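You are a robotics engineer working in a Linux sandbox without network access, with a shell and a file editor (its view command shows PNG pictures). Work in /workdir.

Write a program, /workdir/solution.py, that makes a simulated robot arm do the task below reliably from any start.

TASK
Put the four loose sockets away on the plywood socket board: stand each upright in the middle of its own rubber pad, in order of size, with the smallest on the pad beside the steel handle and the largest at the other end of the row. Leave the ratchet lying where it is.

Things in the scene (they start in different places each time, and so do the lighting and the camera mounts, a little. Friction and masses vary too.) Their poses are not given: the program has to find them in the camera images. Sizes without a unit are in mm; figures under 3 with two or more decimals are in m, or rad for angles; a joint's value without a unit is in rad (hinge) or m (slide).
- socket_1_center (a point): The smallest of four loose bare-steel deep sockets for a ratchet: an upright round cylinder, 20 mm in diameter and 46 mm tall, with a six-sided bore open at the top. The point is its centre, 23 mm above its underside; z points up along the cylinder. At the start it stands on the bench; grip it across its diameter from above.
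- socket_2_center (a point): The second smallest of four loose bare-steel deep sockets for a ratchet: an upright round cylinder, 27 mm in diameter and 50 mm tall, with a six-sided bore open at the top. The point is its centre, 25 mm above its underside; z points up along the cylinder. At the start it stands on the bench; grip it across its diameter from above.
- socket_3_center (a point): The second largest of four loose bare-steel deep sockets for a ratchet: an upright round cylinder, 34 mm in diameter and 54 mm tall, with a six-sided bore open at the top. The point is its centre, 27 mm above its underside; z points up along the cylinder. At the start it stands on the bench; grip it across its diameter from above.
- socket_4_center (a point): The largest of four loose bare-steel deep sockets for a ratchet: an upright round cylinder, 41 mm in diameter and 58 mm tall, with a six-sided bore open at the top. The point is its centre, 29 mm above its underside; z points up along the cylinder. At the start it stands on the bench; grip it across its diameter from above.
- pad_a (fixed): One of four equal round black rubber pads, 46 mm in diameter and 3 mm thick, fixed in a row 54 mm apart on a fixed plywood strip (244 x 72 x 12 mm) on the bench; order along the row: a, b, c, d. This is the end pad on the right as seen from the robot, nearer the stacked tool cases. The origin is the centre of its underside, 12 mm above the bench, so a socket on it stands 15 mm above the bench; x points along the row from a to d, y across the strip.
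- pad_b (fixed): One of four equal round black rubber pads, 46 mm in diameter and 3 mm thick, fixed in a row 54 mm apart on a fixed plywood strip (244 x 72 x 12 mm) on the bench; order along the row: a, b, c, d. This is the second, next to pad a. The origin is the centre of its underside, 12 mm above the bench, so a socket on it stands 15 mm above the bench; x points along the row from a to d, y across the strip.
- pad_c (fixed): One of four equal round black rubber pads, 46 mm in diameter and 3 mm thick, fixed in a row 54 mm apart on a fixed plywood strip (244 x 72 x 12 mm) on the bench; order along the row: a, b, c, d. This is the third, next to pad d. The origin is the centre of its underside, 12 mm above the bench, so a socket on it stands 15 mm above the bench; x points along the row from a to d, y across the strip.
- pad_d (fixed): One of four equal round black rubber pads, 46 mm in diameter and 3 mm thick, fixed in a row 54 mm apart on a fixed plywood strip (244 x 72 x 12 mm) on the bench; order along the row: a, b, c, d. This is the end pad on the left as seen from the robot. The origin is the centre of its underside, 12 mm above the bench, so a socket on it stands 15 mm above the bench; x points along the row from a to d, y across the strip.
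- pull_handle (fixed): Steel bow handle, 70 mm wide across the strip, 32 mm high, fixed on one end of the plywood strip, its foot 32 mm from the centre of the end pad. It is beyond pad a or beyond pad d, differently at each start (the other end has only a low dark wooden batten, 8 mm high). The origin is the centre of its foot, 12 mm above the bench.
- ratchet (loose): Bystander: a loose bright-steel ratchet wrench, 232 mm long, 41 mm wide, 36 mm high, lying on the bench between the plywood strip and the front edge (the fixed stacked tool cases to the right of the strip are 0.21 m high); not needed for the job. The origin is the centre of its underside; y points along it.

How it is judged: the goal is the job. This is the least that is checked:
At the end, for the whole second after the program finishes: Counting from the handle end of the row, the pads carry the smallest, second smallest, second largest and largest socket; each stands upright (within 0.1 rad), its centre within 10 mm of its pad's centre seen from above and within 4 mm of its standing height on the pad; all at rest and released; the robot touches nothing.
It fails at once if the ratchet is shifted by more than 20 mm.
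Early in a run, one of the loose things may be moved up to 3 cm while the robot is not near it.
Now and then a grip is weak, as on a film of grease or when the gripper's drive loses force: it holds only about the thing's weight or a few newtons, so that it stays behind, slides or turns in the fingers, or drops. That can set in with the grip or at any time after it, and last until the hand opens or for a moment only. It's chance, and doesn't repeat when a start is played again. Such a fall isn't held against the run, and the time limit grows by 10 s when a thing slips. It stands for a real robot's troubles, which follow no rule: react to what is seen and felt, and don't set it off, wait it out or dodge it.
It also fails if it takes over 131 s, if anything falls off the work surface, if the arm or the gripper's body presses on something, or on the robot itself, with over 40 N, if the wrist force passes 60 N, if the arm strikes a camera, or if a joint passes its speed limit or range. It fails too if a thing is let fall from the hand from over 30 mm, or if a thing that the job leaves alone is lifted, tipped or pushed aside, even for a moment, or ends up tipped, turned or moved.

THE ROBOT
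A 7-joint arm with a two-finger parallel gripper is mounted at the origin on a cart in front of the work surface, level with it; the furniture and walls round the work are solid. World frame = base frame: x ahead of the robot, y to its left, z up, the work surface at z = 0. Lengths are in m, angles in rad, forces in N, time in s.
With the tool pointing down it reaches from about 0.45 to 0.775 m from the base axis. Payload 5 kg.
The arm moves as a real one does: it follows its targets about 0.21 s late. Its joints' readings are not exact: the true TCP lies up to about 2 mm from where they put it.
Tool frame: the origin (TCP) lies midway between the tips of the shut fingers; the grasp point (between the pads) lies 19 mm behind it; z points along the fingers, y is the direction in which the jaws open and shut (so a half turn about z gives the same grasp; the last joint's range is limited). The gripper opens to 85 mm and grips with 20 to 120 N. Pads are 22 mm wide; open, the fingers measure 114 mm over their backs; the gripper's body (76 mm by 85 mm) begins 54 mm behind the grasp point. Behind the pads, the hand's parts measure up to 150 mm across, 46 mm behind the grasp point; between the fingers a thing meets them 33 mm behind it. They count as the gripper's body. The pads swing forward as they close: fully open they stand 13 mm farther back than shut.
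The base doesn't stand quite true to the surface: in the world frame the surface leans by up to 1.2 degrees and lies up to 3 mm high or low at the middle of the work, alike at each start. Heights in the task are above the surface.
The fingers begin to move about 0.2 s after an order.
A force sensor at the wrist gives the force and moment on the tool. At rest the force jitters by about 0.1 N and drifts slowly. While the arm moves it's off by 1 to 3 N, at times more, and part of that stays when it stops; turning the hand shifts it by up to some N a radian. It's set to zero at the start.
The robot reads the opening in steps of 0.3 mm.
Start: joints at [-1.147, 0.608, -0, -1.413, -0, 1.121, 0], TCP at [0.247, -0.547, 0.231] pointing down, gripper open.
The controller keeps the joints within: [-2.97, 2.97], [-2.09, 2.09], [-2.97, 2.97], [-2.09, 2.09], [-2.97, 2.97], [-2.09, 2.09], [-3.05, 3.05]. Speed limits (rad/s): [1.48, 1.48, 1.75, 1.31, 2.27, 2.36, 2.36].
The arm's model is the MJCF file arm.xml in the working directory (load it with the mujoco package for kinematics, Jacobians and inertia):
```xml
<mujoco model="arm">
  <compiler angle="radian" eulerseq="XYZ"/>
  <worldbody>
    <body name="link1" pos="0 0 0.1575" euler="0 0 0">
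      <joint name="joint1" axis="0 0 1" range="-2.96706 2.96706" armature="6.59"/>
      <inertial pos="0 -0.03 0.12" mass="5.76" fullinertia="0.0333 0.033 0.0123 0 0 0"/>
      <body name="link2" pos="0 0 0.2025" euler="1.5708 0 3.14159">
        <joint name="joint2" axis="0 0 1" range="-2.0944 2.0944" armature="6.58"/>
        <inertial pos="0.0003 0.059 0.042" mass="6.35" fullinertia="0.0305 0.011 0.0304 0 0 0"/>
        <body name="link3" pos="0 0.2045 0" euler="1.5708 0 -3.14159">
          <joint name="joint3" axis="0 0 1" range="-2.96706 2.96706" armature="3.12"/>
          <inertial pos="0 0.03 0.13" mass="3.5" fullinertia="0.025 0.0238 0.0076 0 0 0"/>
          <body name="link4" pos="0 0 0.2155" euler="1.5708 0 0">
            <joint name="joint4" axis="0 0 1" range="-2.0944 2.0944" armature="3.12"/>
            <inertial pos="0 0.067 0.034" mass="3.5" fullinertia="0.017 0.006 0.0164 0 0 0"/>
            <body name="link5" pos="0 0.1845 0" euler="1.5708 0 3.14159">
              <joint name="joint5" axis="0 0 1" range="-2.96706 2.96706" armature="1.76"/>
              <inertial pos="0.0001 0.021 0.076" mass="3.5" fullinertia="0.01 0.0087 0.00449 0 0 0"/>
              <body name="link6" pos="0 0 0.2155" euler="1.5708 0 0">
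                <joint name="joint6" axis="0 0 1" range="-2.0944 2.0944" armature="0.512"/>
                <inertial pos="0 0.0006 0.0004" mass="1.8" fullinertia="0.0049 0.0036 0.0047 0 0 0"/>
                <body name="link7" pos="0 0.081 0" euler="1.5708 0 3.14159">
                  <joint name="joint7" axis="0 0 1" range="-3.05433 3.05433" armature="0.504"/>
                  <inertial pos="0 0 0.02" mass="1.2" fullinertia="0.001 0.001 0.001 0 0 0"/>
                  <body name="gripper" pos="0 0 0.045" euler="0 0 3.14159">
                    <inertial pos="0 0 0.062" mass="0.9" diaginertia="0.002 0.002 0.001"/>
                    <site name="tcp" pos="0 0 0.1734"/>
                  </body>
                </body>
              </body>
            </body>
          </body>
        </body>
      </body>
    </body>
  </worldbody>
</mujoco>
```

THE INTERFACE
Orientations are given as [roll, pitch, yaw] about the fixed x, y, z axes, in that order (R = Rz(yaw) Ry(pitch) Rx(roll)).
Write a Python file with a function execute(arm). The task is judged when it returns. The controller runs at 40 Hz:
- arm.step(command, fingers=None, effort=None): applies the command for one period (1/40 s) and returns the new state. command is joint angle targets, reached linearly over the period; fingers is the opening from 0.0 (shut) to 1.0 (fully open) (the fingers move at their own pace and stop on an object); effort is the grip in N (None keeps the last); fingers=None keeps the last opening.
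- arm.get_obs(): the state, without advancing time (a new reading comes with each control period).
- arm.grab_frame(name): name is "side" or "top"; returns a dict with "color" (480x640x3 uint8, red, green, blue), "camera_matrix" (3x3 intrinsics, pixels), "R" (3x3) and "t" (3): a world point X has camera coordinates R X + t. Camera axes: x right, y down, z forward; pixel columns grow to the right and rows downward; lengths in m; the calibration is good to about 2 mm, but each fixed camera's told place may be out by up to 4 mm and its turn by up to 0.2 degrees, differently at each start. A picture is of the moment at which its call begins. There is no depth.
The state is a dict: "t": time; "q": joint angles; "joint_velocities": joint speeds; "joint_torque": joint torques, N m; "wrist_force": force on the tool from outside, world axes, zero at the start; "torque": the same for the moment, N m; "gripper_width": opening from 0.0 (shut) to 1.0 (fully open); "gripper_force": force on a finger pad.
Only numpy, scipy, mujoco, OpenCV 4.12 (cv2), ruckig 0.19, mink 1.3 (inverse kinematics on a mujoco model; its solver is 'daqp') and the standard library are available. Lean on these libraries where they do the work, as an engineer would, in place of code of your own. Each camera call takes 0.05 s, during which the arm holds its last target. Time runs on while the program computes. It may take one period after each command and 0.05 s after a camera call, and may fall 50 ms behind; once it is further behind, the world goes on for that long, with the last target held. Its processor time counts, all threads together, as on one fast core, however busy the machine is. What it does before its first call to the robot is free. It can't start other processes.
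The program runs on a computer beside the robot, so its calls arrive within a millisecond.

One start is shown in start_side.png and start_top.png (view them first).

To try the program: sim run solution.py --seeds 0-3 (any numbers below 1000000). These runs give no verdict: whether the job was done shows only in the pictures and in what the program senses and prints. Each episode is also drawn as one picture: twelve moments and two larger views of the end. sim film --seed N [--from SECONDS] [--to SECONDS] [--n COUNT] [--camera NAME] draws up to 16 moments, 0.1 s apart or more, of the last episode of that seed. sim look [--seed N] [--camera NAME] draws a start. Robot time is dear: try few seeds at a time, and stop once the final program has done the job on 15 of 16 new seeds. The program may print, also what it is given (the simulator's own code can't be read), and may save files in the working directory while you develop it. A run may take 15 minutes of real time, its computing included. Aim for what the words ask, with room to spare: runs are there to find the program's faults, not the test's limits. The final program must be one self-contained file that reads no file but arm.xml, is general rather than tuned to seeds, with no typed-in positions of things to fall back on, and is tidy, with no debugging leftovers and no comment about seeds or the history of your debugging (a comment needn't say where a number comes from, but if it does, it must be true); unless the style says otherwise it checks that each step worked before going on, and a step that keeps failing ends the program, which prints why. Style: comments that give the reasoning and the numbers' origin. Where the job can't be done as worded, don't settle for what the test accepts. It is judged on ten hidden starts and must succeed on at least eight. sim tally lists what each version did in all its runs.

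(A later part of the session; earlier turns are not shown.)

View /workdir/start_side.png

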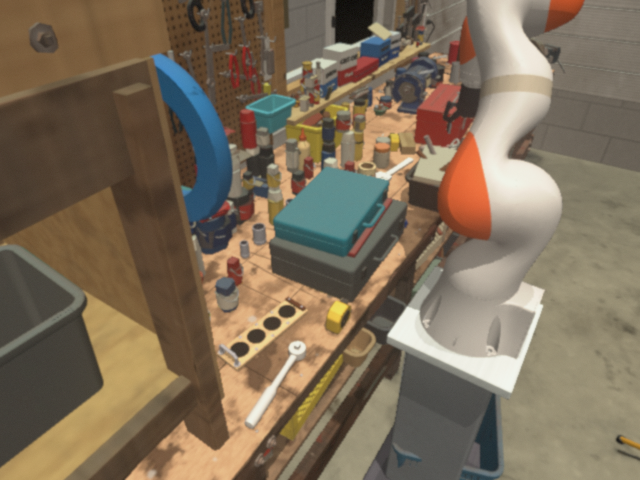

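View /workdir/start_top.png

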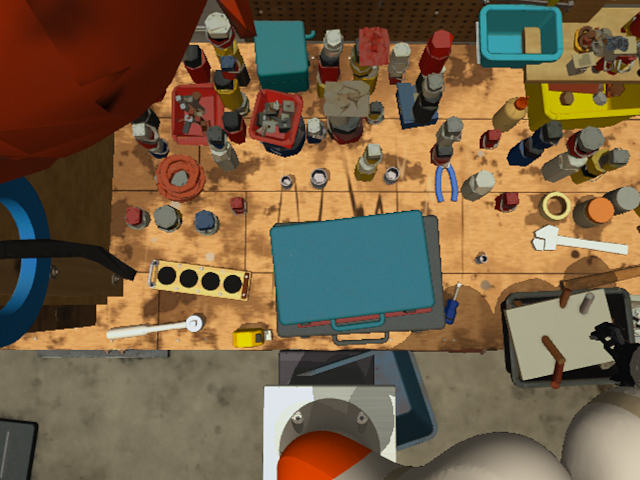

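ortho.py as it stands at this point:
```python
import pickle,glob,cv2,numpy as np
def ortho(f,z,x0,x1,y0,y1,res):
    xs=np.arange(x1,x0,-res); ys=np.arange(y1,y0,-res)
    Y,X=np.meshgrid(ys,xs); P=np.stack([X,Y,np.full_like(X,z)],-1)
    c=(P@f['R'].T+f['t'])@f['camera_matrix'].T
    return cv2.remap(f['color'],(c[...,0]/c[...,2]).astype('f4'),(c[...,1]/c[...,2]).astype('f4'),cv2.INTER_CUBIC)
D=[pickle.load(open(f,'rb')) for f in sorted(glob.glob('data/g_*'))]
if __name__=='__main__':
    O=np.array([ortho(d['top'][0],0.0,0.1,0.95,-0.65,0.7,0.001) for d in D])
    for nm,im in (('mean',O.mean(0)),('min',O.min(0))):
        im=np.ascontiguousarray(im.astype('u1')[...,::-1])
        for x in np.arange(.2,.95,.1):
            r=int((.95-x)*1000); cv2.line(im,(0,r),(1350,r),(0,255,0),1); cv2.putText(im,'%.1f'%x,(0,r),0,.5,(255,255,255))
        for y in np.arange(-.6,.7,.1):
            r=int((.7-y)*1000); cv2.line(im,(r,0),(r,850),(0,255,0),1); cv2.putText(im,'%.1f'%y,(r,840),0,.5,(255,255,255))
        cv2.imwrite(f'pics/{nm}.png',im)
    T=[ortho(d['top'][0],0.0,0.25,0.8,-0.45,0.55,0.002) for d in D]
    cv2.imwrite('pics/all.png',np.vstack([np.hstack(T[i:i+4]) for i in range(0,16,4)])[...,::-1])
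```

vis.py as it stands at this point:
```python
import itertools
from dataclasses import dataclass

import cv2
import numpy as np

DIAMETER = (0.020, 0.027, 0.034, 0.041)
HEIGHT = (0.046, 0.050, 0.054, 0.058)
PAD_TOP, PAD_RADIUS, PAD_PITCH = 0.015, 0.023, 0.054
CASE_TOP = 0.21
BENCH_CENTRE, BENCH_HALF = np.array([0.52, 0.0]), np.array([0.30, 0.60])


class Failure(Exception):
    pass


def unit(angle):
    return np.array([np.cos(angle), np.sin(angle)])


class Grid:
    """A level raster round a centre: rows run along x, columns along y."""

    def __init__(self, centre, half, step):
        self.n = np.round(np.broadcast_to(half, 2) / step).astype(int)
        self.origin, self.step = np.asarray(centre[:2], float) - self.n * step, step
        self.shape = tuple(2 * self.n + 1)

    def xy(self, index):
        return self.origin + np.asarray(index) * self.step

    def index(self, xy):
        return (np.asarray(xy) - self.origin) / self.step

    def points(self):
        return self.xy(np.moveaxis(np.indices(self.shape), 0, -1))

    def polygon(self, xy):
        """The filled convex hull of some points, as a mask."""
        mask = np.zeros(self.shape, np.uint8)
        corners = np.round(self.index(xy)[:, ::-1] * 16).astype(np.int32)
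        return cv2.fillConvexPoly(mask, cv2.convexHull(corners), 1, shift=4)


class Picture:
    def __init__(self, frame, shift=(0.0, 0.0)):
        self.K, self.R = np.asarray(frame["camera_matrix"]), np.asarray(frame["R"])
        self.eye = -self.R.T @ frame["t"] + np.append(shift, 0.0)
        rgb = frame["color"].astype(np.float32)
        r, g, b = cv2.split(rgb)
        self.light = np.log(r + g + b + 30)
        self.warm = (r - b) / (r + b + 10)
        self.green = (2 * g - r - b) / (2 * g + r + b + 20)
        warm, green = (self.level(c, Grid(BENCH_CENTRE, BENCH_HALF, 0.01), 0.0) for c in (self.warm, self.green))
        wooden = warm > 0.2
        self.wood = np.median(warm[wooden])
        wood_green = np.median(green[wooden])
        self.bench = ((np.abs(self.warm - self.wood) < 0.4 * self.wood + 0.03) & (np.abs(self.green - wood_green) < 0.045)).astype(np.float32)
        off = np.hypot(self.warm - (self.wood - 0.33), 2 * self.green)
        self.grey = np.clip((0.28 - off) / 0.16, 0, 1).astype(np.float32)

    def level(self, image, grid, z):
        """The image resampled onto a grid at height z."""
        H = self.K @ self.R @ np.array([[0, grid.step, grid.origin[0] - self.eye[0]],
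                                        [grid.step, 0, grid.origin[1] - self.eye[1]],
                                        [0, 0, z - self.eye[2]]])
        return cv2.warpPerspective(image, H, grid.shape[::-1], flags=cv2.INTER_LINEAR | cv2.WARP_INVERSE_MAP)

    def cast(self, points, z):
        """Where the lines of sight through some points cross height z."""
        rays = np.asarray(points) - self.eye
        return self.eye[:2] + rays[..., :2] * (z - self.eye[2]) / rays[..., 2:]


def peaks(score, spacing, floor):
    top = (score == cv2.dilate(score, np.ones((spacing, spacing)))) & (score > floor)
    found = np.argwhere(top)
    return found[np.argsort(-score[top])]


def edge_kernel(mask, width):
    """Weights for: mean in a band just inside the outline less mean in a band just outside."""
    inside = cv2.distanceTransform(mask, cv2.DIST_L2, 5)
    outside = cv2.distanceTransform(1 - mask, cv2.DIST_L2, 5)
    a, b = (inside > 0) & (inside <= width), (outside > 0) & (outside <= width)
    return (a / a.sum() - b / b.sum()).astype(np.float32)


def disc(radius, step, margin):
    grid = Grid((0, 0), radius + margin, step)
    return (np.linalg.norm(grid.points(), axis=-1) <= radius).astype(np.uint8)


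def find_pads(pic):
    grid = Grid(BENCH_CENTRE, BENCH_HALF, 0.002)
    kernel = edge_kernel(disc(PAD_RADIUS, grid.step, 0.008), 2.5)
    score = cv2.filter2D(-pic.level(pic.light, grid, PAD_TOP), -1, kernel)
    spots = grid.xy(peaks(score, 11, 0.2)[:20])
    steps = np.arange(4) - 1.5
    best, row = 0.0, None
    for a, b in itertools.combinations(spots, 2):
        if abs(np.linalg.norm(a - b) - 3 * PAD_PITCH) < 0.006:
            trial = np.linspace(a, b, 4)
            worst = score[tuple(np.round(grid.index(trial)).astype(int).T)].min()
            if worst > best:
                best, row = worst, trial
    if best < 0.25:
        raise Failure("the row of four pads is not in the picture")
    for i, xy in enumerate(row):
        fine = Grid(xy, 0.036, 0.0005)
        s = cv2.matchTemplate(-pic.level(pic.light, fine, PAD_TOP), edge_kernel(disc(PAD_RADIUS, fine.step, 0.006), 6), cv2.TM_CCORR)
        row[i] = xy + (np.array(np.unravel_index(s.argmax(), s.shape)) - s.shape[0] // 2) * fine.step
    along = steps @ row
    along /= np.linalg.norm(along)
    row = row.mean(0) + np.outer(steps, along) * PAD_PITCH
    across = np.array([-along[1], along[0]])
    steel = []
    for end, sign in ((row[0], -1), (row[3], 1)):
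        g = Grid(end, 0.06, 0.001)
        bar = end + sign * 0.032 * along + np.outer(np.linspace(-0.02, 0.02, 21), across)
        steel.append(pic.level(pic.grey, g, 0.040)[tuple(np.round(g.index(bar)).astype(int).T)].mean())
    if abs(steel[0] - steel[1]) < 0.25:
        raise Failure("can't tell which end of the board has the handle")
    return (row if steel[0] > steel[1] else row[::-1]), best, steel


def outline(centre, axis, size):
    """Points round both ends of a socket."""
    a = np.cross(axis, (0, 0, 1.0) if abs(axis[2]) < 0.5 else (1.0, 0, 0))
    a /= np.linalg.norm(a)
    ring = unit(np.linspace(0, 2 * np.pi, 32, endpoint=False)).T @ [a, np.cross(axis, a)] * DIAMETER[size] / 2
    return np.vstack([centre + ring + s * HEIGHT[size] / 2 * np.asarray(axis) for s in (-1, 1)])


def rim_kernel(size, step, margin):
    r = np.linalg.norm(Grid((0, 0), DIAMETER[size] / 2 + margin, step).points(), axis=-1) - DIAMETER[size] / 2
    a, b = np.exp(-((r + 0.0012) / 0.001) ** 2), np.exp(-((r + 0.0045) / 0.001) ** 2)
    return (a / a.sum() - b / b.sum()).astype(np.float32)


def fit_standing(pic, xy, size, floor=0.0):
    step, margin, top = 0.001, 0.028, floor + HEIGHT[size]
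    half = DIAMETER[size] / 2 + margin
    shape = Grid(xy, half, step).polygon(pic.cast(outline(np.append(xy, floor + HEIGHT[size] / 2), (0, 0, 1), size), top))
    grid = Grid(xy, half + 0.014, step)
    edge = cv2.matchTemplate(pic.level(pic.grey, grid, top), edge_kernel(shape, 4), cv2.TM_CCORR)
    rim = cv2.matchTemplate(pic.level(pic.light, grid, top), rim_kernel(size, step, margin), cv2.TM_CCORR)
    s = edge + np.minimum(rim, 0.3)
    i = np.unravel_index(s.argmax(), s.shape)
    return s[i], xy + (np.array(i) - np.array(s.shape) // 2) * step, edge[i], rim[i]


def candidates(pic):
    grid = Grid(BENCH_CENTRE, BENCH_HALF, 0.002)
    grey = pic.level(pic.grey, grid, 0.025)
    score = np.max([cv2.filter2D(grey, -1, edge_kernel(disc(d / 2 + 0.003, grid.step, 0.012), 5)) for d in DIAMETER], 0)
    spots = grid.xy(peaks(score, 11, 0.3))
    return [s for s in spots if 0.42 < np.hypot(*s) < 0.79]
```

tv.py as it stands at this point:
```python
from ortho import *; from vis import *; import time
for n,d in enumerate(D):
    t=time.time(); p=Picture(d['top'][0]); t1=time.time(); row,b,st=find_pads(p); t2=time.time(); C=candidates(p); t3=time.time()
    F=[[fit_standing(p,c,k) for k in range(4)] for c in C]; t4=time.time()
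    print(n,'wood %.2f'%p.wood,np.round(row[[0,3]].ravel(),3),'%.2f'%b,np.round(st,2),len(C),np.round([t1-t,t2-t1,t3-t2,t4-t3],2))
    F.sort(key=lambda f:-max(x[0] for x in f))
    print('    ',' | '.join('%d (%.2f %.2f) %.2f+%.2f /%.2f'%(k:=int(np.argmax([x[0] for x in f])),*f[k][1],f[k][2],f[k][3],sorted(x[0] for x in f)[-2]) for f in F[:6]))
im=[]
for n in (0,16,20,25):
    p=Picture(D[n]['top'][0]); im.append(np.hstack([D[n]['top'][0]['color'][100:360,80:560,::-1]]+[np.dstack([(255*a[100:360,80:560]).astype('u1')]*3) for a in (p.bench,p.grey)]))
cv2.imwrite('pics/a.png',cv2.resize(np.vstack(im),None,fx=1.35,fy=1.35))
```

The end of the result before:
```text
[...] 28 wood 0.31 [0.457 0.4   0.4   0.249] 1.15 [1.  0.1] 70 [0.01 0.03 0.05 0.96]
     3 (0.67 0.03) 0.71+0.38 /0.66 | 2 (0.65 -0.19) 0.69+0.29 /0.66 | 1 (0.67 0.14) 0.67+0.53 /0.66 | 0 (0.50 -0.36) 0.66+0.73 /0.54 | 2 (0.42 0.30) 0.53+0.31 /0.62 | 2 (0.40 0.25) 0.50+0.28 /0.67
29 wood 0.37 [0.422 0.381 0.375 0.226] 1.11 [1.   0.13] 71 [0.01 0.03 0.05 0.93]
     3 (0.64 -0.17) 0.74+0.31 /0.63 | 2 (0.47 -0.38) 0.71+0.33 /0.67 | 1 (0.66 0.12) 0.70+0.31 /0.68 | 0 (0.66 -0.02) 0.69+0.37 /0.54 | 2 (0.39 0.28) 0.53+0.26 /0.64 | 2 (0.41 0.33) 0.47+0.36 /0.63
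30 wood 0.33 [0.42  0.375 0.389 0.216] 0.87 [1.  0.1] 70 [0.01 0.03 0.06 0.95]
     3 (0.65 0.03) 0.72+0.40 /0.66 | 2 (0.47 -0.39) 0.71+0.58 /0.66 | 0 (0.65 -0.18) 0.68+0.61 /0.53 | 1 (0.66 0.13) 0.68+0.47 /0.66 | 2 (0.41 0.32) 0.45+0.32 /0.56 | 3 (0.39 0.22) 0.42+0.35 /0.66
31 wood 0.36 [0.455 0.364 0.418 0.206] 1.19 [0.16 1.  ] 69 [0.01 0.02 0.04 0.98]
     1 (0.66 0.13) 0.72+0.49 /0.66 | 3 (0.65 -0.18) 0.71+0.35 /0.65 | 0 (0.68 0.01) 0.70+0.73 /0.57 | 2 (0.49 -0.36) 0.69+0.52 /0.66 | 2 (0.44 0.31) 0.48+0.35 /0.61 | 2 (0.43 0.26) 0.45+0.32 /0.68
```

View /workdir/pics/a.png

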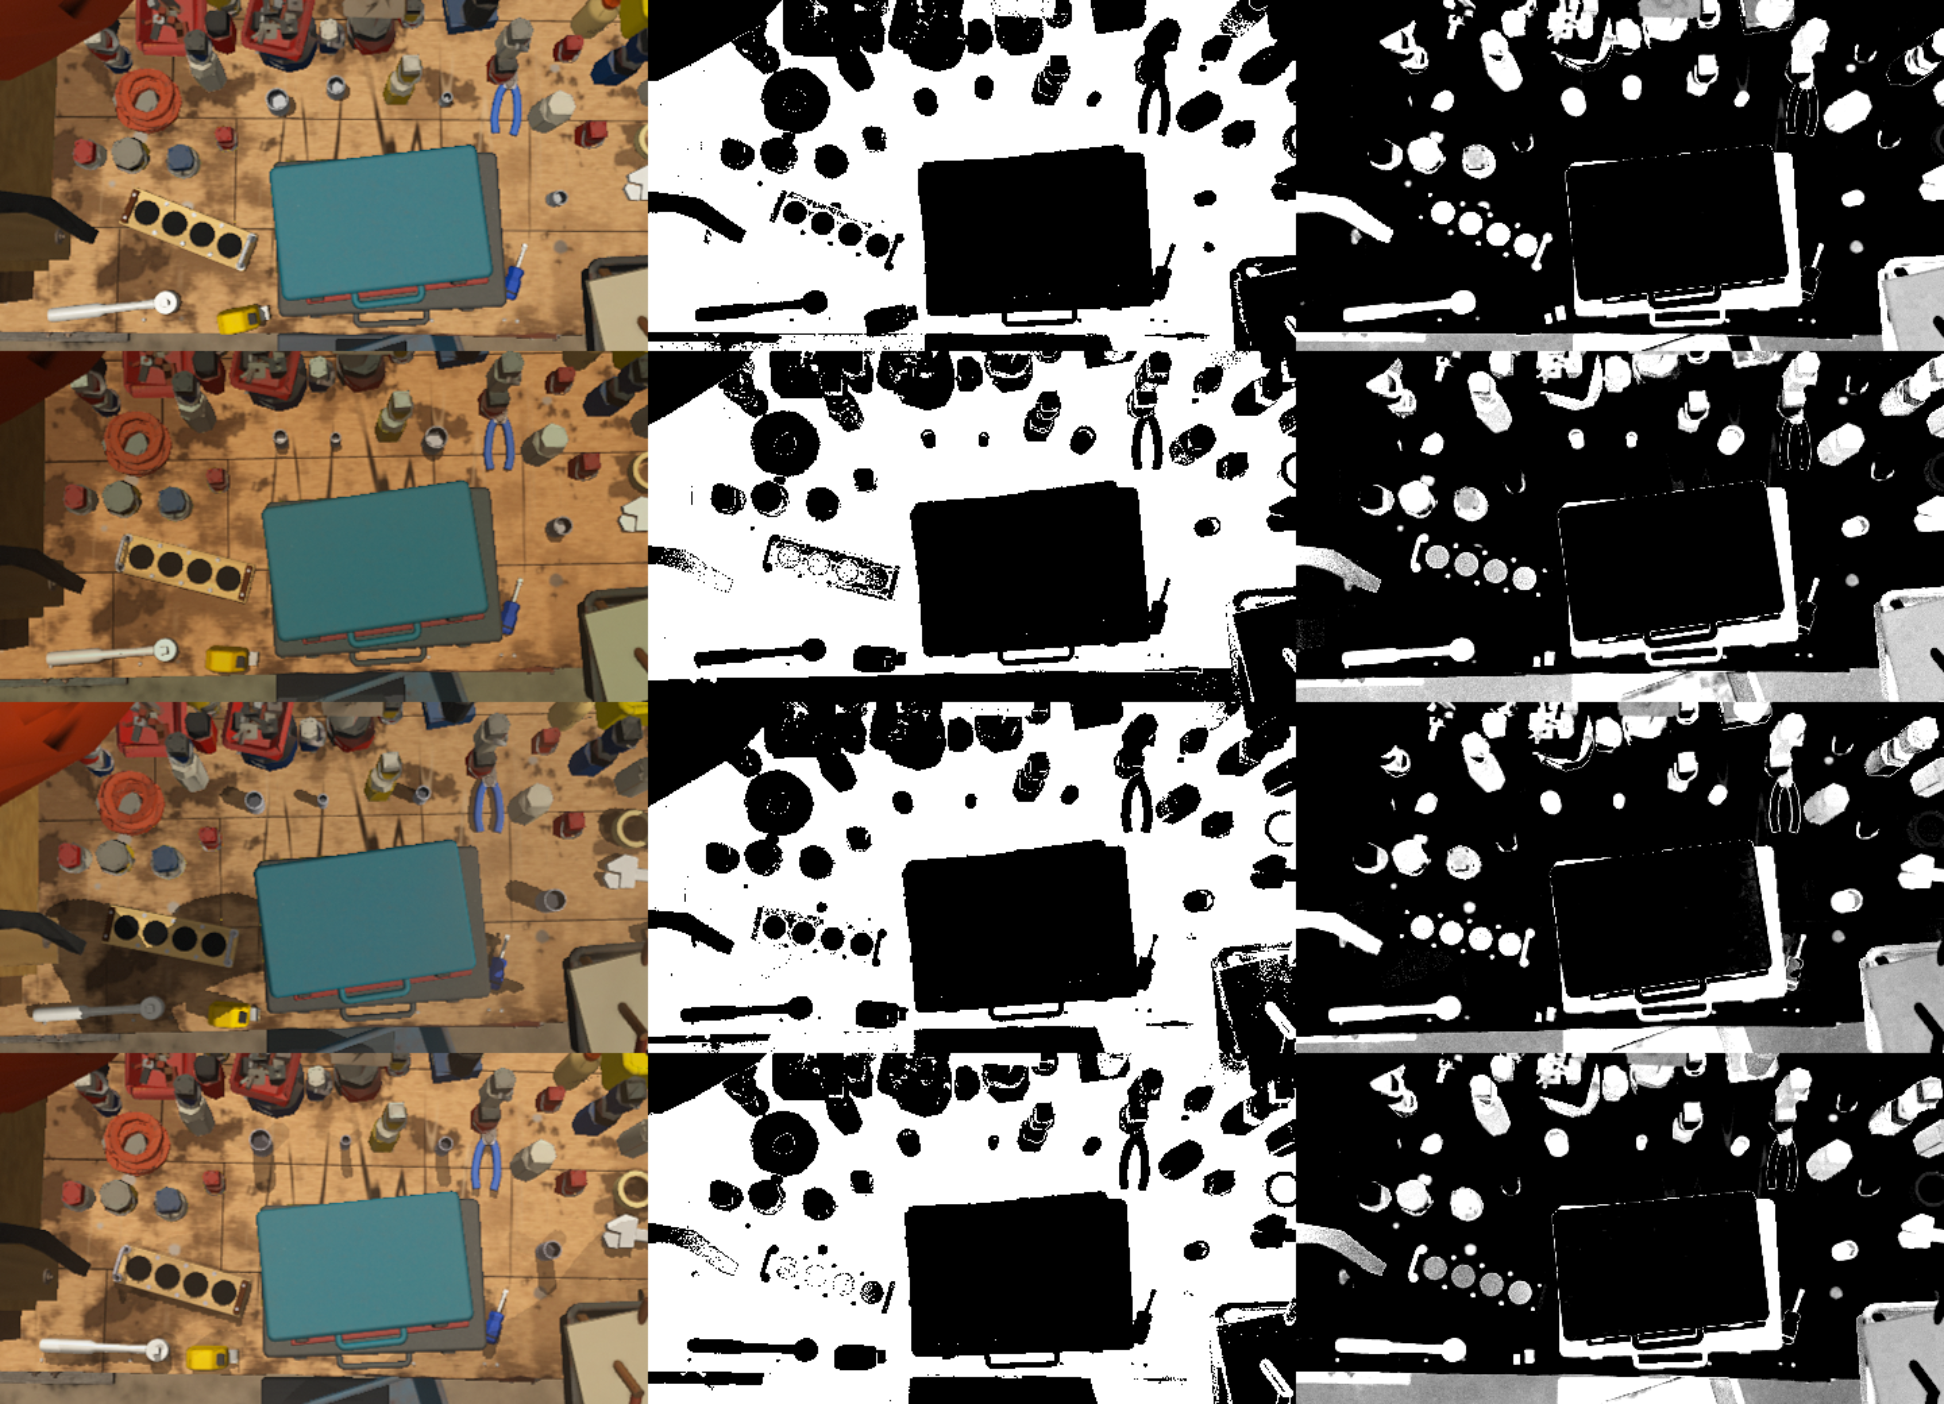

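```bash
cd /workdir; cat > solution.py <<'E'
"""Stand four sockets on the pads of the socket board, smallest beside the handle."""
import itertools
from dataclasses import dataclass

import cv2
import mink
import mujoco
import numpy as np
import ruckig
from scipy.optimize import linear_sum_assignment
from scipy.spatial.transform import Rotation

DIAMETER = (0.020, 0.027, 0.034, 0.041)
HEIGHT = (0.046, 0.050, 0.054, 0.058)
PAD_TOP, PAD_RADIUS, PAD_PITCH = 0.015, 0.023, 0.054
CASE_TOP = 0.21
DT = 1 / 40
STROKE = 0.085
TIP = 0.019
JOINT_SPEED = np.array([1.48, 1.48, 1.75, 1.31, 2.27, 2.36, 2.36])
JOINT_RANGE = np.array([2.97, 2.09, 2.97, 2.09, 2.97, 2.09, 3.05])
AREA = np.array([0.52, 0.0]), np.array([0.30, 0.60])
TRAVEL_Z = 0.28
GRIP_DEPTH = 0.017
GRIP_FORCE = 40
JAW_GAP = 0.011
UP = np.array([0.0, 0.0, 1.0])
VIEW = np.array([0.28, -0.32, 0.30, -0.85, 0.0])


class Failure(Exception):
    pass


class Retry(Exception):
    pass


def unit(angle):
    return np.array([np.cos(angle), np.sin(angle)])


def wrap(angle):
    return (angle + np.pi) % (2 * np.pi) - np.pi


class Grid:
    """A level raster round a centre: rows run along x, columns along y."""

    def __init__(self, centre, half, step):
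        n = np.round(np.broadcast_to(half, 2) / step).astype(int)
        self.origin, self.step = np.asarray(centre[:2], float) - n * step, step
        self.shape = tuple(2 * n + 1)

    def xy(self, index):
        return self.origin + np.asarray(index) * self.step

    def points(self):
        return self.xy(np.moveaxis(np.indices(self.shape), 0, -1))

    def cell(self, xy):
        index = np.round((np.asarray(xy) - self.origin) / self.step).astype(int)
        return tuple(np.moveaxis(np.clip(index, 0, np.array(self.shape) - 1), -1, 0))

    def polygon(self, xy):
        """The filled convex hull of some points, as a mask."""
        corners = np.round((np.asarray(xy) - self.origin)[:, ::-1] / self.step * 16).astype(np.int32)
        return cv2.fillConvexPoly(np.zeros(self.shape, np.uint8), cv2.convexHull(corners), 1, shift=4)


class Picture:
    def __init__(self, frame, shift):
        self.K, self.R = np.asarray(frame["camera_matrix"]), np.asarray(frame["R"])
        self.eye = -self.R.T @ frame["t"] + np.append(shift, 0.0)
        r, g, b = cv2.split(frame["color"].astype(np.float32))
        self.light = np.log(r + g + b + 30)
        self.warm = (r - b) / (r + b + 10)
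        self.green = (2 * g - r - b) / (2 * g + r + b + 20)
        warm, green = (self.level(c, Grid(*AREA, 0.01), 0.0) for c in (self.warm, self.green))
        wood_warm, wood_green = np.median(warm[warm > 0.2]), np.median(green[warm > 0.2])
        self.wood = ((abs(self.warm - wood_warm) < 0.13) & (abs(self.green - wood_green) < 0.045)).astype(np.float32)
        tint = np.hypot(self.warm - (wood_warm - 0.33), 2 * self.green)
        self.grey = np.clip((0.28 - tint) / 0.16, 0, 1).astype(np.float32)
        self.teal = ((self.warm < wood_warm - 0.52) & (self.green > 0.03)).astype(np.float32)

    def level(self, image, grid, z):
        """The image resampled onto a grid at height z."""
        to_ray = np.column_stack([(0, grid.step, 0), (grid.step, 0, 0), np.append(grid.origin, z) - self.eye])
        return cv2.warpPerspective(image, self.K @ self.R @ to_ray, grid.shape[::-1],
                                   flags=cv2.INTER_LINEAR | cv2.WARP_INVERSE_MAP)

    def cast(self, points, z):
        """Where the lines of sight through some points cross height z."""
        rays = np.asarray(points) - self.eye
        return self.eye[:2] + rays[..., :2] * (z - self.eye[2]) / rays[..., 2:]


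def peaks(score, spacing, least):
    top = (score == cv2.dilate(score, np.ones((spacing, spacing)))) & (score > least)
    return np.argwhere(top)[np.argsort(-score[top])]


def summit(score, step):
    """The best value of a match, and how far from the middle it lies."""
    index = np.unravel_index(score.argmax(), score.shape)
    return float(score[index]), (np.array(index) - np.array(score.shape) // 2) * step


def edge_kernel(mask, width):
    """Weights giving the mean in a band just inside an outline less the mean just outside."""
    bands = [cv2.distanceTransform(m, cv2.DIST_L2, 5) for m in (mask, 1 - mask)]
    inner, outer = ((d > 0) & (d <= width) for d in bands)
    return (inner / inner.sum() - outer / outer.sum()).astype(np.float32)


def radii(half, step):
    return np.linalg.norm(Grid((0, 0), half, step).points(), axis=-1)


def disc_kernel(radius, band, step):
    return edge_kernel((radii(radius + 2 * band, step) <= radius).astype(np.uint8), band / step)


def rim_kernel(size, half, step):
    r = radii(half, step) - DIAMETER[size] / 2
    rim, bore = (np.exp(-((r + inset) / 0.001) ** 2) for inset in (0.0012, 0.0045))
    return (rim / rim.sum() - bore / bore.sum()).astype(np.float32)


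@dataclass
class Socket:
    size: int
    xy: np.ndarray
    floor: float = 0.0
    score: float = 0.0

    def outline(self):
        ring = unit(np.linspace(0, 2 * np.pi, 32, endpoint=False)).T * DIAMETER[self.size] / 2 + self.xy
        return np.vstack([np.column_stack([ring, np.full(32, z)]) for z in (self.floor, self.floor + HEIGHT[self.size])])


@dataclass
class Board:
    pads: np.ndarray

    @property
    def along(self):
        return (self.pads[3] - self.pads[0]) / (3 * PAD_PITCH)

    def box(self, centre, length, width):
        across = np.array([-self.along[1], self.along[0]])
        return np.array([centre + i * length / 2 * self.along + j * width / 2 * across
                         for i in (-1, 1) for j in (-1, 1)])


def find_board(pic):
    grid = Grid(*AREA, 0.002)
    score = cv2.filter2D(-pic.level(pic.light, grid, PAD_TOP), -1, disc_kernel(PAD_RADIUS, 0.005, grid.step))
    rows = [np.linspace(a, b, 4) for a, b in itertools.combinations(grid.xy(peaks(score, 11, 0.2)[:20]), 2)
            if abs(np.linalg.norm(a - b) - 3 * PAD_PITCH) < 0.006]
    row = max(rows, key=lambda r: score[grid.cell(r)].min(), default=None)
    if row is None or score[grid.cell(row)].min() < 0.25:
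        raise Failure("the row of four pads is not in the picture")
    for xy in row:
        patch = -pic.level(pic.light, Grid(xy, 0.035, 0.0005), PAD_TOP)
        xy += summit(cv2.matchTemplate(patch, disc_kernel(PAD_RADIUS, 0.003, 0.0005), cv2.TM_CCORR), 0.0005)[1]
    steps = np.arange(4) - 1.5
    along = steps @ row / np.linalg.norm(steps @ row)
    row = row.mean(0) + np.outer(steps, along) * PAD_PITCH
    grey = pic.level(pic.grey, grid, 0.040)
    bar = np.outer(np.linspace(-0.02, 0.02, 21), (-along[1], along[0]))
    first, last = (grey[grid.cell(end + bar)].mean() for end in (row[0] - 0.032 * along, row[3] + 0.032 * along))
    if abs(first - last) < 0.25:
        raise Failure("can't tell which end of the board has the handle")
    return Board(row if first > last else row[::-1])


def fit_standing(pic, xy, size, floor=0.0):
    step, top = 0.001, floor + HEIGHT[size]
    half = DIAMETER[size] / 2 + 0.028
    shape = Grid(xy, half, step).polygon(pic.cast(Socket(size, xy, floor).outline(), top))
    grid = Grid(xy, half + 0.014, step)
    edge = cv2.matchTemplate(pic.level(pic.grey, grid, top), edge_kernel(shape, 4), cv2.TM_CCORR)
    rim = cv2.matchTemplate(pic.level(pic.light, grid, top), rim_kernel(size, half, step), cv2.TM_CCORR)
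    score, offset = summit(edge + np.minimum(rim, 0.3), step)
    return Socket(size, xy + offset, floor, score)


def find_on_bench(pic, board, sizes):
    grid = Grid(*AREA, 0.002)
    grey = pic.level(pic.grey, grid, 0.025)
    blobs = np.max([cv2.filter2D(grey, -1, disc_kernel(d / 2 + 0.003, 0.01, grid.step)) for d in DIAMETER], 0)
    spots = [s for s in grid.xy(peaks(blobs, 11, 0.4))
             if 0.42 < np.hypot(*s) < 0.79 and np.linalg.norm(board.pads - s, axis=1).min() > 0.036][:16]
    fits = [[fit_standing(pic, s, size) for s in spots] for size in sizes]
    rows, columns = linear_sum_assignment([[f.score for f in row] for row in fits], maximize=True)
    return {sizes[i]: fits[i][j] for i, j in zip(rows, columns) if fits[i][j].score > 0.72}


def find_lid(pic):
    grid = Grid(*AREA, 0.004)
    _, _, stats, centres = cv2.connectedComponentsWithStats((pic.level(pic.teal, grid, CASE_TOP) > 0.5).astype(np.uint8))
    if len(stats) < 2 or stats[1:, cv2.CC_STAT_AREA].max() * grid.step ** 2 < 0.03:
        raise Failure("the lid of the tool cases is not in the picture")
    return grid.xy(centres[1 + stats[1:, cv2.CC_STAT_AREA].argmax()][::-1])


def find_fingertips(pic, pose):
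    step, z = 0.0005, pose[2]
    grid = Grid(pose, 0.045, step)
    shape = np.zeros(grid.shape, np.uint8)
    for half, reach in ((0.008, TIP), (0.014, 0.012)):
        corners = np.array(list(itertools.product((-0.011, 0.011), (-half, half), (-0.02, reach))))
        shape |= grid.polygon(pic.cast(pose[:3] + corners @ attitude(pose).T, z))
    ahead = (grid.points() - pose[:2]) @ unit(pose[3]) * np.sign(pose[4]) < 0.002
    kernel = edge_kernel(shape, 6) * ahead
    kernel /= kernel[kernel > 0].sum()
    hand = 1 - pic.level(pic.teal, Grid(pose, 0.045 + 0.015, step), z)
    return summit(cv2.matchTemplate(hand, kernel, cv2.TM_CCORR), step)


def attitude(pose):
    return Rotation.from_euler("ZYX", [pose[3], pose[4], np.pi]).as_matrix()


def hand_hull(opening):
    sections = [(-TIP, 0.011, opening / 2 + 0.014), (0.0, 0.011, opening / 2 + 0.014),
                (0.015, 0.014, opening / 2 + 0.028), (0.030, 0.019, opening / 4 + 0.046),
                (0.046, 0.019, 0.070), (0.070, 0.019, 0.070), (0.090, 0.019, 0.068)]
    boxes = [(i * x, j * y, -back) for back, x, y in sections
             for i, j in itertools.product((-1, 0, 1), (-1, -0.5, 0, 0.5, 1))]
    rounds = [(*(radius * unit(a)), -back) for a in np.linspace(0, 2 * np.pi, 20, endpoint=False)
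              for back, radius in ((0.054, 0.040), (0.08, 0.040), (0.11, 0.040), (0.145, 0.048),
                                   (0.18, 0.052), (0.22, 0.058), (0.26, 0.068))]
    return np.array(boxes + rounds)


class Clutter:
    LAYER, TOP = 0.01, 0.26

    def __init__(self, pic, board, sockets):
        self.board, self.grid = board, Grid(AREA[0], AREA[1] + 0.1, 0.002)
        strip = board.box(board.pads.mean(0), 0.244 + 0.016, 0.072 + 0.016)
        known = [np.column_stack([np.vstack([strip, strip]), np.repeat([0, 0.044], 4)])] + [s.outline() for s in sockets]
        solid = np.ones(self.grid.shape, np.uint8)
        self.layers = []
        for z in np.arange(0, self.TOP, self.LAYER):
            wood = (pic.level(pic.wood, self.grid, z) > 0.5).astype(np.uint8)
            free = cv2.morphologyEx(wood, cv2.MORPH_OPEN, np.ones((5, 5)))
            free |= cv2.dilate(np.max([self.grid.polygon(pic.cast(k, z)) for k in known], 0), np.ones((7, 7)))
            solid = solid & (1 - cv2.morphologyEx(free, cv2.MORPH_CLOSE, np.ones((5, 5))))
            self.layers.append(solid)

    def near(self, xy, others):
        grid = Grid(self.grid.xy(self.grid.cell(xy)), 0.2, self.grid.step)
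        cells = self.grid.cell(grid.points())
        handle = self.board.box(self.board.pads[0] - 0.032 * self.board.along, 0.010, 0.070)
        extras = [(grid.polygon(handle), 0.044)] + [
            (grid.polygon(s.outline()[:, :2]), s.outline()[:, 2].max()) for s in others]
        field = []
        for k, layer in enumerate(self.layers):
            solid = np.max([layer[cells]] + [mask for mask, top in extras if top > k * self.LAYER], 0)
            field.append(cv2.distanceTransform(1 - solid, cv2.DIST_L2, 3) - cv2.distanceTransform(solid, cv2.DIST_L2, 3))
        field = np.array(field + [np.full(grid.shape, 1e3)]) * grid.step

        def clearance(pose, hull):
            points = pose[:3] + hull @ attitude(pose).T
            layer = np.clip(points[:, 2] / self.LAYER, 0, len(field) - 1).astype(int)
            return field[(layer, *grid.cell(points[:, :2]))].min()
        return clearance


class Robot:
    def __init__(self, arm):
        self.model = mujoco.MjModel.from_xml_path("arm.xml")
        self.config = mink.Configuration(self.model)
        self.tool_task = mink.FrameTask("tcp", "site", position_cost=1.0, orientation_cost=0.5)
        self.elbow_task = mink.PostureTask(self.model, cost=[0, 0, 0.3, 0, 0, 0, 0])
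        self.elbow_task.set_target(np.zeros(7))
        self.limits = [mink.ConfigurationLimit(self.model)]
        self.arm, self.state = arm, arm.get_obs()
        self.q = np.array(self.state["q"])
        self.pose = self.measured_pose(0.0)
        self.held = None

    def measured_pose(self, near_yaw):
        self.config.update(np.array(self.state["q"]))
        tcp = self.config.get_transform_frame_to_world("tcp", "site")
        R = tcp.rotation().as_matrix()
        yaw, tilt, _ = Rotation.from_matrix(R).as_euler("ZYX")
        return np.array([*(tcp.translation() - TIP * R[:, 2]), near_yaw + wrap(yaw - near_yaw), tilt])

    def solve(self, pose, q):
        R = attitude(pose)
        self.tool_task.set_target(mink.SE3.from_rotation_and_translation(mink.SO3.from_matrix(R), pose[:3] + TIP * R[:, 2]))
        self.config.update(q)
        for _ in range(25):
            change = mink.solve_ik(self.config, [self.tool_task, self.elbow_task], 1.0, "daqp",
                                   damping=1e-5, limits=self.limits)
            self.config.integrate_inplace(change, 1.0)
            if abs(change).max() < 0.01:
                break
        if np.linalg.norm(self.tool_task.compute_error(self.config)) > 0.002 or (abs(self.config.q) > JOINT_RANGE - 0.03).any():
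            raise Retry(f"the pose {np.round(pose, 3)} is out of reach")
        return self.config.q.copy()

    @property
    def width(self):
        return self.state["gripper_width"] * STROKE

    def step(self, opening=None):
        self.state = self.arm.step(self.q, None if opening is None else opening / STROKE, GRIP_FORCE)
        if self.held is not None and self.width < self.held - 0.004:
            self.held = None
            self.halt()
            raise Retry("the socket slipped out of the fingers")

    def wait(self, seconds):
        for _ in range(round(seconds / DT)):
            self.step()

    def settle(self):
        for _ in range(40):
            if abs(self.state["q"] - self.q).max() < 0.001:
                break
            self.step()

    def halt(self):
        self.wait(0.3)

    def path(self, goals, speed, acceleration):
        legs, start, previous = [], 0, self.pose
        for goal in goals:
            change, previous = goal - previous, goal
            length = max(np.linalg.norm(change[:3]), 0.28 * abs(change[3]), 0.5 * abs(change[4]), 1e-4)
            request, timing = ruckig.InputParameter(1), ruckig.Trajectory(1)
            request.current_position, request.target_position = [0.0], [length]
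            request.max_velocity, request.max_acceleration, request.max_jerk = [speed], [acceleration], [8 * acceleration]
            ruckig.Ruckig(1).calculate(request, timing)
            times = np.arange(0, timing.duration + DT, DT)
            share = np.array([timing.at_time(min(t, timing.duration))[0][0] for t in times]) / length
            start = max(0, start - min(8, len(share) // 3))
            legs.append((start, share, change))
            start += len(share)
        ticks = np.arange(start)
        return self.pose + sum(np.outer(share[np.clip(ticks - begin, 0, len(share) - 1)], change)
                               for begin, share, change in legs)

    def move(self, *goals, speed=0.45, acceleration=1.0, stop_force=20.0):
        """Returns whether the move was cut short by a contact."""
        rest = np.array(self.state["wrist_force"])
        for pose in self.path(goals, speed, acceleration):
            start, goal = self.q, self.solve(pose, self.q)
            pieces = int(np.ceil((abs(goal - start) / (0.8 * JOINT_SPEED * DT)).max())) or 1
            self.pose = pose
            for share in np.arange(1, pieces + 1) / pieces:
                self.q = start + share * (goal - start)
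                self.step()
                if np.linalg.norm(self.state["wrist_force"] - rest) > stop_force:
                    self.pose = self.measured_pose(self.pose[3])
                    self.q = self.solve(self.pose, self.q)
                    return True
        return False

    def go(self, *goals, **options):
        if self.move(*goals, **options):
            raise Retry("the hand met something on its way")

    def at_height(self, z):
        return np.array([*self.pose[:2], z, *self.pose[3:]])

    def touch_down(self, expected):
        self.settle()
        if not self.move(self.at_height(expected - 0.012), speed=0.012, stop_force=3.0):
            raise Retry("felt no surface where one should be")
        self.wait(0.2)

    def jaws(self, opening):
        self.held = None
        self.step(opening)
        self.wait(0.25)
        for _ in range(40):
            before = self.width
            self.wait(0.075)
            if abs(self.width - before) < 0.0005:
                break


def raised(pose, z):
    return np.array([*pose[:2], z, *pose[3:]])


def twin(pose):
    return np.array([*pose[:3], pose[3] + np.pi, -pose[4]])


class Job:
    def __init__(self, arm):
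        self.arm, self.robot = arm, Robot(arm)
        self.shift = np.zeros(2)

    def say(self, text):
        print(f"{self.robot.state['t']:5.1f} s  {text}")

    def look(self):
        self.robot.settle()
        return Picture(self.arm.grab_frame("top"), self.shift)

    def calibrate(self):
        robot, lid = self.robot, find_lid(self.look())
        pose = np.array([lid[0], lid[1], CASE_TOP + 0.05, -np.pi / 2, 0.7])
        robot.step(0.0)
        robot.go(robot.at_height(TRAVEL_Z), pose)
        score, error = find_fingertips(self.look(), robot.measured_pose(pose[3]))
        if score < 0.5:
            raise Failure("can't see the fingertips against the lid")
        self.shift = -error
        self.say(f"top camera corrected by {np.round(self.shift * 1000, 1)} mm {score:.2f}")

    def to_view(self):
        robot = self.robot
        robot.go(robot.at_height(max(TRAVEL_Z, robot.pose[2])), VIEW, speed=0.55, acceleration=1.4)
        return self.look()

    def plan(self, socket, others):
        size = socket.size
        hull = hand_hull(DIAMETER[size] + 2 * JAW_GAP)
        grip = HEIGHT[size] - GRIP_DEPTH
        pad = self.board.pads[size]
        at_pick, at_pad = self.clutter.near(socket.xy, others), self.clutter.near(pad, others)
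        inward = self.board.along * (1 if size < 2 else -1)
        options = []
        for tilt in (0.14, 0.26):
            places = [np.array([*pad, PAD_TOP + grip, np.arctan2(inward[1], inward[0]) + turn, tilt])
                      for turn in (0, 0.15, -0.15, 0.3, -0.3)]
            place = max(places, key=lambda p: min(at_pad(p, hull), 0.015))
            for yaw in np.linspace(-np.pi, np.pi, 36, endpoint=False):
                pick = np.array([*socket.xy, socket.floor + grip, yaw, tilt])
                gaps = at_pick(pick, hull), at_pad(place, hull)
                for a, b in ((pick.copy(), place.copy()), (twin(pick), twin(place))):
                    wrist = [wrap(p[3] - np.arctan2(p[1], p[0])) for p in (a, b)]
                    if max(np.abs(wrist)) < 2.6:
                        a[3], b[3] = (np.arctan2(p[1], p[0]) + w for p, w in zip((a, b), wrist))
                        merit = min(gaps[0], 0.025) + min(gaps[1], 0.015) - 0.02 * tilt - 0.001 * (abs(wrist[0]) + abs(a[3] - b[3]))
                        options.append((merit, gaps, a, b))
        _, gaps, pick, place = max(options, key=lambda o: o[0])
        self.say(f"socket {size + 1}: pick {np.round(pick, 3)} place {np.round(place, 3)} gaps {np.round(gaps, 3)}")
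        return pick, place

    def transfer(self, socket, others):
        robot, size = self.robot, socket.size
        pick, place = self.plan(socket, others)
        opening = DIAMETER[size] + 2 * JAW_GAP
        robot.step(opening)
        robot.go(raised(pick, TRAVEL_Z), raised(pick, pick[2] + 0.05))
        robot.go(pick, speed=0.06, stop_force=8)
        robot.settle()
        robot.jaws(0.0)
        self.say(f"width {robot.width * 1000:.1f}")
        if abs(robot.width - DIAMETER[size]) > 0.003:
            raise Retry(f"the jaws closed to {robot.width * 1000:.0f} mm")
        robot.held = robot.width
        robot.go(raised(pick, TRAVEL_Z), raised(place, TRAVEL_Z), raised(place, place[2] + 0.015))
        robot.touch_down(place[2])
        self.say(f"touch {(robot.pose[2] - place[2]) * 1000:.1f} {robot.state['wrist_force']}")
        robot.jaws(opening)

    def run(self):
        self.calibrate()
        pic = self.to_view()
        self.board = find_board(pic)
        sockets = find_on_bench(pic, self.board, [0, 1, 2, 3])
        self.clutter = Clutter(pic, self.board, sockets.values())
        placed = []
        for size in range(4):
            sockets = find_on_bench(pic, self.board, list(range(size, 4)))
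            self.say({k: (np.round(s.xy, 4), round(s.score, 2)) for k, s in sockets.items()})
            if size in sockets:
                try:
                    self.transfer(sockets[size], placed + [s for k, s in sockets.items() if k != size])
                    placed.append(Socket(size, self.board.pads[size], PAD_TOP))
                except Retry as trouble:
                    self.say(trouble)
                    self.robot.jaws(DIAMETER[size] + 2 * JAW_GAP)
            pic = self.to_view()


def execute(arm):
    cv2.setNumThreads(1)
    try:
        Job(arm).run()
    except Failure as reason:
        print(f"Giving up: {reason}")
E
cat > rec.py <<'E'
import sys,pickle,time,os
sys.path.insert(0,'/workdir')
import numpy as np
class Rec:
    def __init__(s,arm): s.arm=arm; s.log=[]; s.fr=[]; s.o=None
    def get_obs(s): s.o=s.arm.get_obs(); return s.o
    def step(s,q,f=None,e=None): s.o=s.arm.step(q,f,e); s.log.append((np.array(q),f,s.o)); return s.o
    def grab_frame(s,n): f=s.arm.grab_frame(n); s.fr.append((s.o,n,f)); return f
    def save(s):
        f='data/r_%d.pkl'%(time.time_ns()//1000%10**11); pickle.dump((s.log,s.fr),open(f,'wb')); print(f)
E
cat > dev.py <<'E'
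import sys; sys.path.insert(0,'/workdir')
from rec import Rec
import solution
def execute(arm):
    r=Rec(arm)
    try: solution.execute(r)
    finally: r.save()
E
cat > tp.py <<'E'
from ortho import *; from solution import *; import time,glob
class A:
    def get_obs(s): return dict(q=np.array([-1.147,0.608,0,-1.413,0,1.121,0]),t=0)
j=Job(A()); print(j.robot.pose)
for f in sorted(glob.glob('data/p_*')):
    out,log=pickle.load(open(f,'rb')); o,fr,_=out[2]; j.robot.state=o; p=Picture(fr,(0,0)); print(find_fingertips(p,j.robot.measured_pose(-1.5)),find_lid(Picture(out[0][1],(0,0))))
for n,d in enumerate(D):
    t=time.time(); p=Picture(d['top'][0],(0,0)); j.board=find_board(p); S=find_on_bench(p,j.board,[0,1,2,3]); t1=time.time(); j.clutter=Clutter(p,j.board,S.values()); t2=time.time()
    if len(S)<4: print('MISSING',n)
    for k in S:
        if n<10: a,b=j.plan(S[k],[Socket(i,j.board.pads[i],PAD_TOP) for i in range(k)]+[S[i] for i in S if i>k])
    if n<2: print(t1-t,t2-t1,time.time()-t2)
    if n==0: cv2.imwrite('pics/a.png',cv2.resize(cv2.applyColorMap((np.sum(j.clutter.layers,0)*9).astype('u1')[::-1,::-1],cv2.COLORMAP_JET),None,fx=2,fy=2,interpolation=0))
E
python tp.py
```

View /workdir/pics/a.png

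```text
[ 2.46710479e-01 -5.46869210e-01  2.50271345e-01 -1.14699758e+00
  4.09999966e-04]
(0.5100319385528564, array([ 0.003, -0.001])) [ 0.42862645 -0.04153132]
(0.5998206734657288, array([-0.0025,  0.0015])) [ 0.4234671  -0.03788801]
  5.8 s  socket 1: pick [ 0.665 -0.174  0.029  0.698 -0.14 ] place [ 0.396  0.217  0.044 -1.939 -0.14 ] gaps [0.02  0.012]
  5.8 s  socket 2: pick [ 0.483 -0.373  0.033 -1.92  -0.14 ] place [ 0.416  0.267  0.048 -1.939 -0.14 ] gaps [0.029 0.03 ]
  5.8 s  socket 3: pick [ 0.683  0.026  0.037  0.    -0.14 ] place [ 0.435  0.317  0.052  1.203 -0.14 ] gaps [0.019 0.015]
  5.8 s  socket 4: pick [ 0.656  0.131  0.041  0.524 -0.14 ] place [ 0.455  0.368  0.056  1.053 -0.14 ] gaps [0.026 0.018]
0.24865245819091797 0.055914878845214844 0.2100234031677246
  5.8 s  socket 1: pick [ 0.66  -0.164  0.029  1.047 -0.14 ] place [ 0.408  0.246  0.044 -1.658 -0.14 ] gaps [0.024 0.011]
  5.8 s  socket 2: pick [ 0.663  0.008  0.033 -0.698 -0.14 ] place [ 0.413  0.3    0.048 -1.658 -0.14 ] gaps [0.027 0.029]
  5.8 s  socket 3: pick [ 0.491 -0.374  0.037 -1.222  0.14 ] place [ 0.418  0.354  0.052 -1.658  0.14 ] gaps [0.036 0.023]
  5.8 s  socket 4: pick [ 0.664  0.136  0.041  0.175 -0.26 ] place [ 0.422  0.408  0.056  1.483 -0.26 ] gaps [0.028 0.018]
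0.20319151878356934 0.05566573143005371 0.16377496719360352
  5.8 s  socket 1: pick [ 0.668 -0.167  0.029  0.698 -0.14 ] place [ 0.385  0.218  0.044 -1.915 -0.14 ] gaps [0.024 0.012]
  5.8 s  socket 2: pick [ 0.463 -0.392  0.033 -0.873 -0.14 ] place [ 0.404  0.269  0.048 -1.915 -0.14 ] gaps [0.03  0.031]
  5.8 s  socket 3: pick [ 0.673  0.024  0.037 -0.349 -0.26 ] place [ 0.422  0.32   0.052  1.227 -0.26 ] gaps [0.023 0.024]
  5.8 s  socket 4: pick [ 0.664  0.143  0.041  0.175 -0.14 ] place [ 0.44   0.37   0.056  1.227 -0.14 ] gaps [0.026 0.022]
  5.8 s  socket 1: pick [ 0.654 -0.186  0.029  0.698 -0.14 ] place [ 0.458  0.379  0.044  1.218 -0.14 ] gaps [0.011 0.012]
  5.8 s  socket 2: pick [ 0.459 -0.378  0.033 -0.524 -0.26 ] place [ 0.439  0.328  0.048  0.918 -0.26 ] gaps [0.033 0.017]
  5.8 s  socket 3: pick [ 0.667  0.004  0.037 -0.698 -0.26 ] place [ 0.421  0.278  0.052 -1.923 -0.26 ] gaps [0.025 0.015]
  5.8 s  socket 4: pick [ 0.66   0.114  0.041  0.    -0.26 ] place [ 0.402  0.227  0.056 -1.923 -0.26 ] gaps [0.029 0.019]
  5.8 s  socket 1: pick [ 0.667 -0.193  0.029  0.698 -0.14 ] place [ 0.419  0.366  0.044  1.375 -0.14 ] gaps [0.007 0.011]
  5.8 s  socket 2: pick [ 0.661  0.132  0.033  0.175 -0.14 ] place [ 0.408  0.313  0.048  1.675 -0.14 ] gaps [0.027 0.009]
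  5.8 s  socket 3: pick [ 0.485 -0.39   0.037 -1.745 -0.14 ] place [ 0.397  0.26   0.052 -1.917 -0.14 ] gaps [0.028 0.021]
  5.8 s  socket 4: pick [ 0.675  0.013  0.041 -0.698 -0.14 ] place [ 0.387  0.207  0.056 -1.767 -0.14 ] gaps [0.014 0.02 ]
  5.8 s  socket 1: pick [ 0.455 -0.371  0.029  0.    -0.14 ] place [ 0.451  0.393  0.044  1.132 -0.14 ] gaps [0.03  0.008]
  5.8 s  socket 2: pick [ 0.664  0.115  0.033  0.175 -0.26 ] place [ 0.436  0.342  0.048  1.282 -0.26 ] gaps [0.029 0.015]
  5.8 s  socket 3: pick [ 0.654 -0.189  0.037  0.524  0.14 ] place [0.42  0.29  0.052 1.282 0.14 ] gaps [0.013 0.02 ]
  5.8 s  socket 4: pick [ 0.657 -0.013  0.041 -1.396 -0.26 ] place [ 0.405  0.238  0.056 -1.86  -0.26 ] gaps [0.027 0.02 ]
  5.8 s  socket 1: pick [ 0.658  0.024  0.029 -0.873 -0.14 ] place [ 0.399  0.215  0.044 -1.827 -0.14 ] gaps [0.021 0.012]
  5.8 s  socket 2: pick [ 0.669  0.107  0.033  0.    -0.26 ] place [ 0.412  0.268  0.048 -1.827 -0.26 ] gaps [0.025 0.028]
  5.8 s  socket 3: pick [ 0.475 -0.379  0.037 -0.873  0.14 ] place [ 0.426  0.32   0.052 -1.827  0.14 ] gaps [0.031 0.023]
  5.8 s  socket 4: pick [ 0.667 -0.178  0.041  0.524 -0.14 ] place [ 0.44   0.372  0.056  1.315 -0.14 ] gaps [0.018 0.021]
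  5.8 s  socket 1: pick [ 0.652 -0.165  0.029  0.698 -0.14 ] place [ 0.399  0.243  0.044 -1.871 -0.14 ] gaps [0.025 0.012]
  5.8 s  socket 2: pick [0.648 0.022 0.033 1.571 0.14 ] place [0.415 0.295 0.048 1.27  0.14 ] gaps [0.028 0.027]
  5.8 s  socket 3: pick [ 0.669  0.129  0.037  0.349 -0.26 ] place [ 0.431  0.346  0.052  1.27  -0.26 ] gaps [0.025 0.023]
  5.8 s  socket 4: pick [ 0.479 -0.38   0.041  0.    -0.14 ] place [ 0.447  0.398  0.056  1.12  -0.14 ] gaps [0.043 0.016]
  5.8 s  socket 1: pick [ 0.463 -0.384  0.029 -0.698  0.14 ] place [ 0.447  0.374  0.044 -1.71   0.14 ] gaps [0.029 0.011]
  5.8 s  socket 2: pick [ 0.669 -0.189  0.033  0.524  0.14 ] place [ 0.44   0.321  0.048 -1.71   0.14 ] gaps [0.01  0.015]
  5.8 s  socket 3: pick [ 0.666  0.141  0.037  0.    -0.14 ] place [ 0.432  0.267  0.052 -1.71  -0.14 ] gaps [0.029 0.02 ]
  5.8 s  socket 4: pick [ 0.689 -0.012  0.041 -1.047 -0.14 ] place [ 0.425  0.214  0.056 -1.71  -0.14 ] gaps [0.012 0.019]
  5.8 s  socket 1: pick [ 0.652 -0.196  0.029 -1.222 -0.14 ] place [ 0.4    0.243  0.044 -1.705 -0.14 ] gaps [0.008 0.012]
  5.8 s  socket 2: pick [ 0.673  0.022  0.033 -0.175 -0.26 ] place [ 0.407  0.297  0.048 -1.405 -0.26 ] gaps [0.018 0.007]
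  5.8 s  socket 3: pick [ 0.472 -0.378  0.037 -1.047  0.14 ] place [ 0.414  0.35   0.052 -1.705  0.14 ] gaps [0.026 0.023]
  5.8 s  socket 4: pick [ 0.663  0.149  0.041  0.175 -0.14 ] place [ 0.421  0.404  0.056  1.437 -0.14 ] gaps [0.02 0.02]
```

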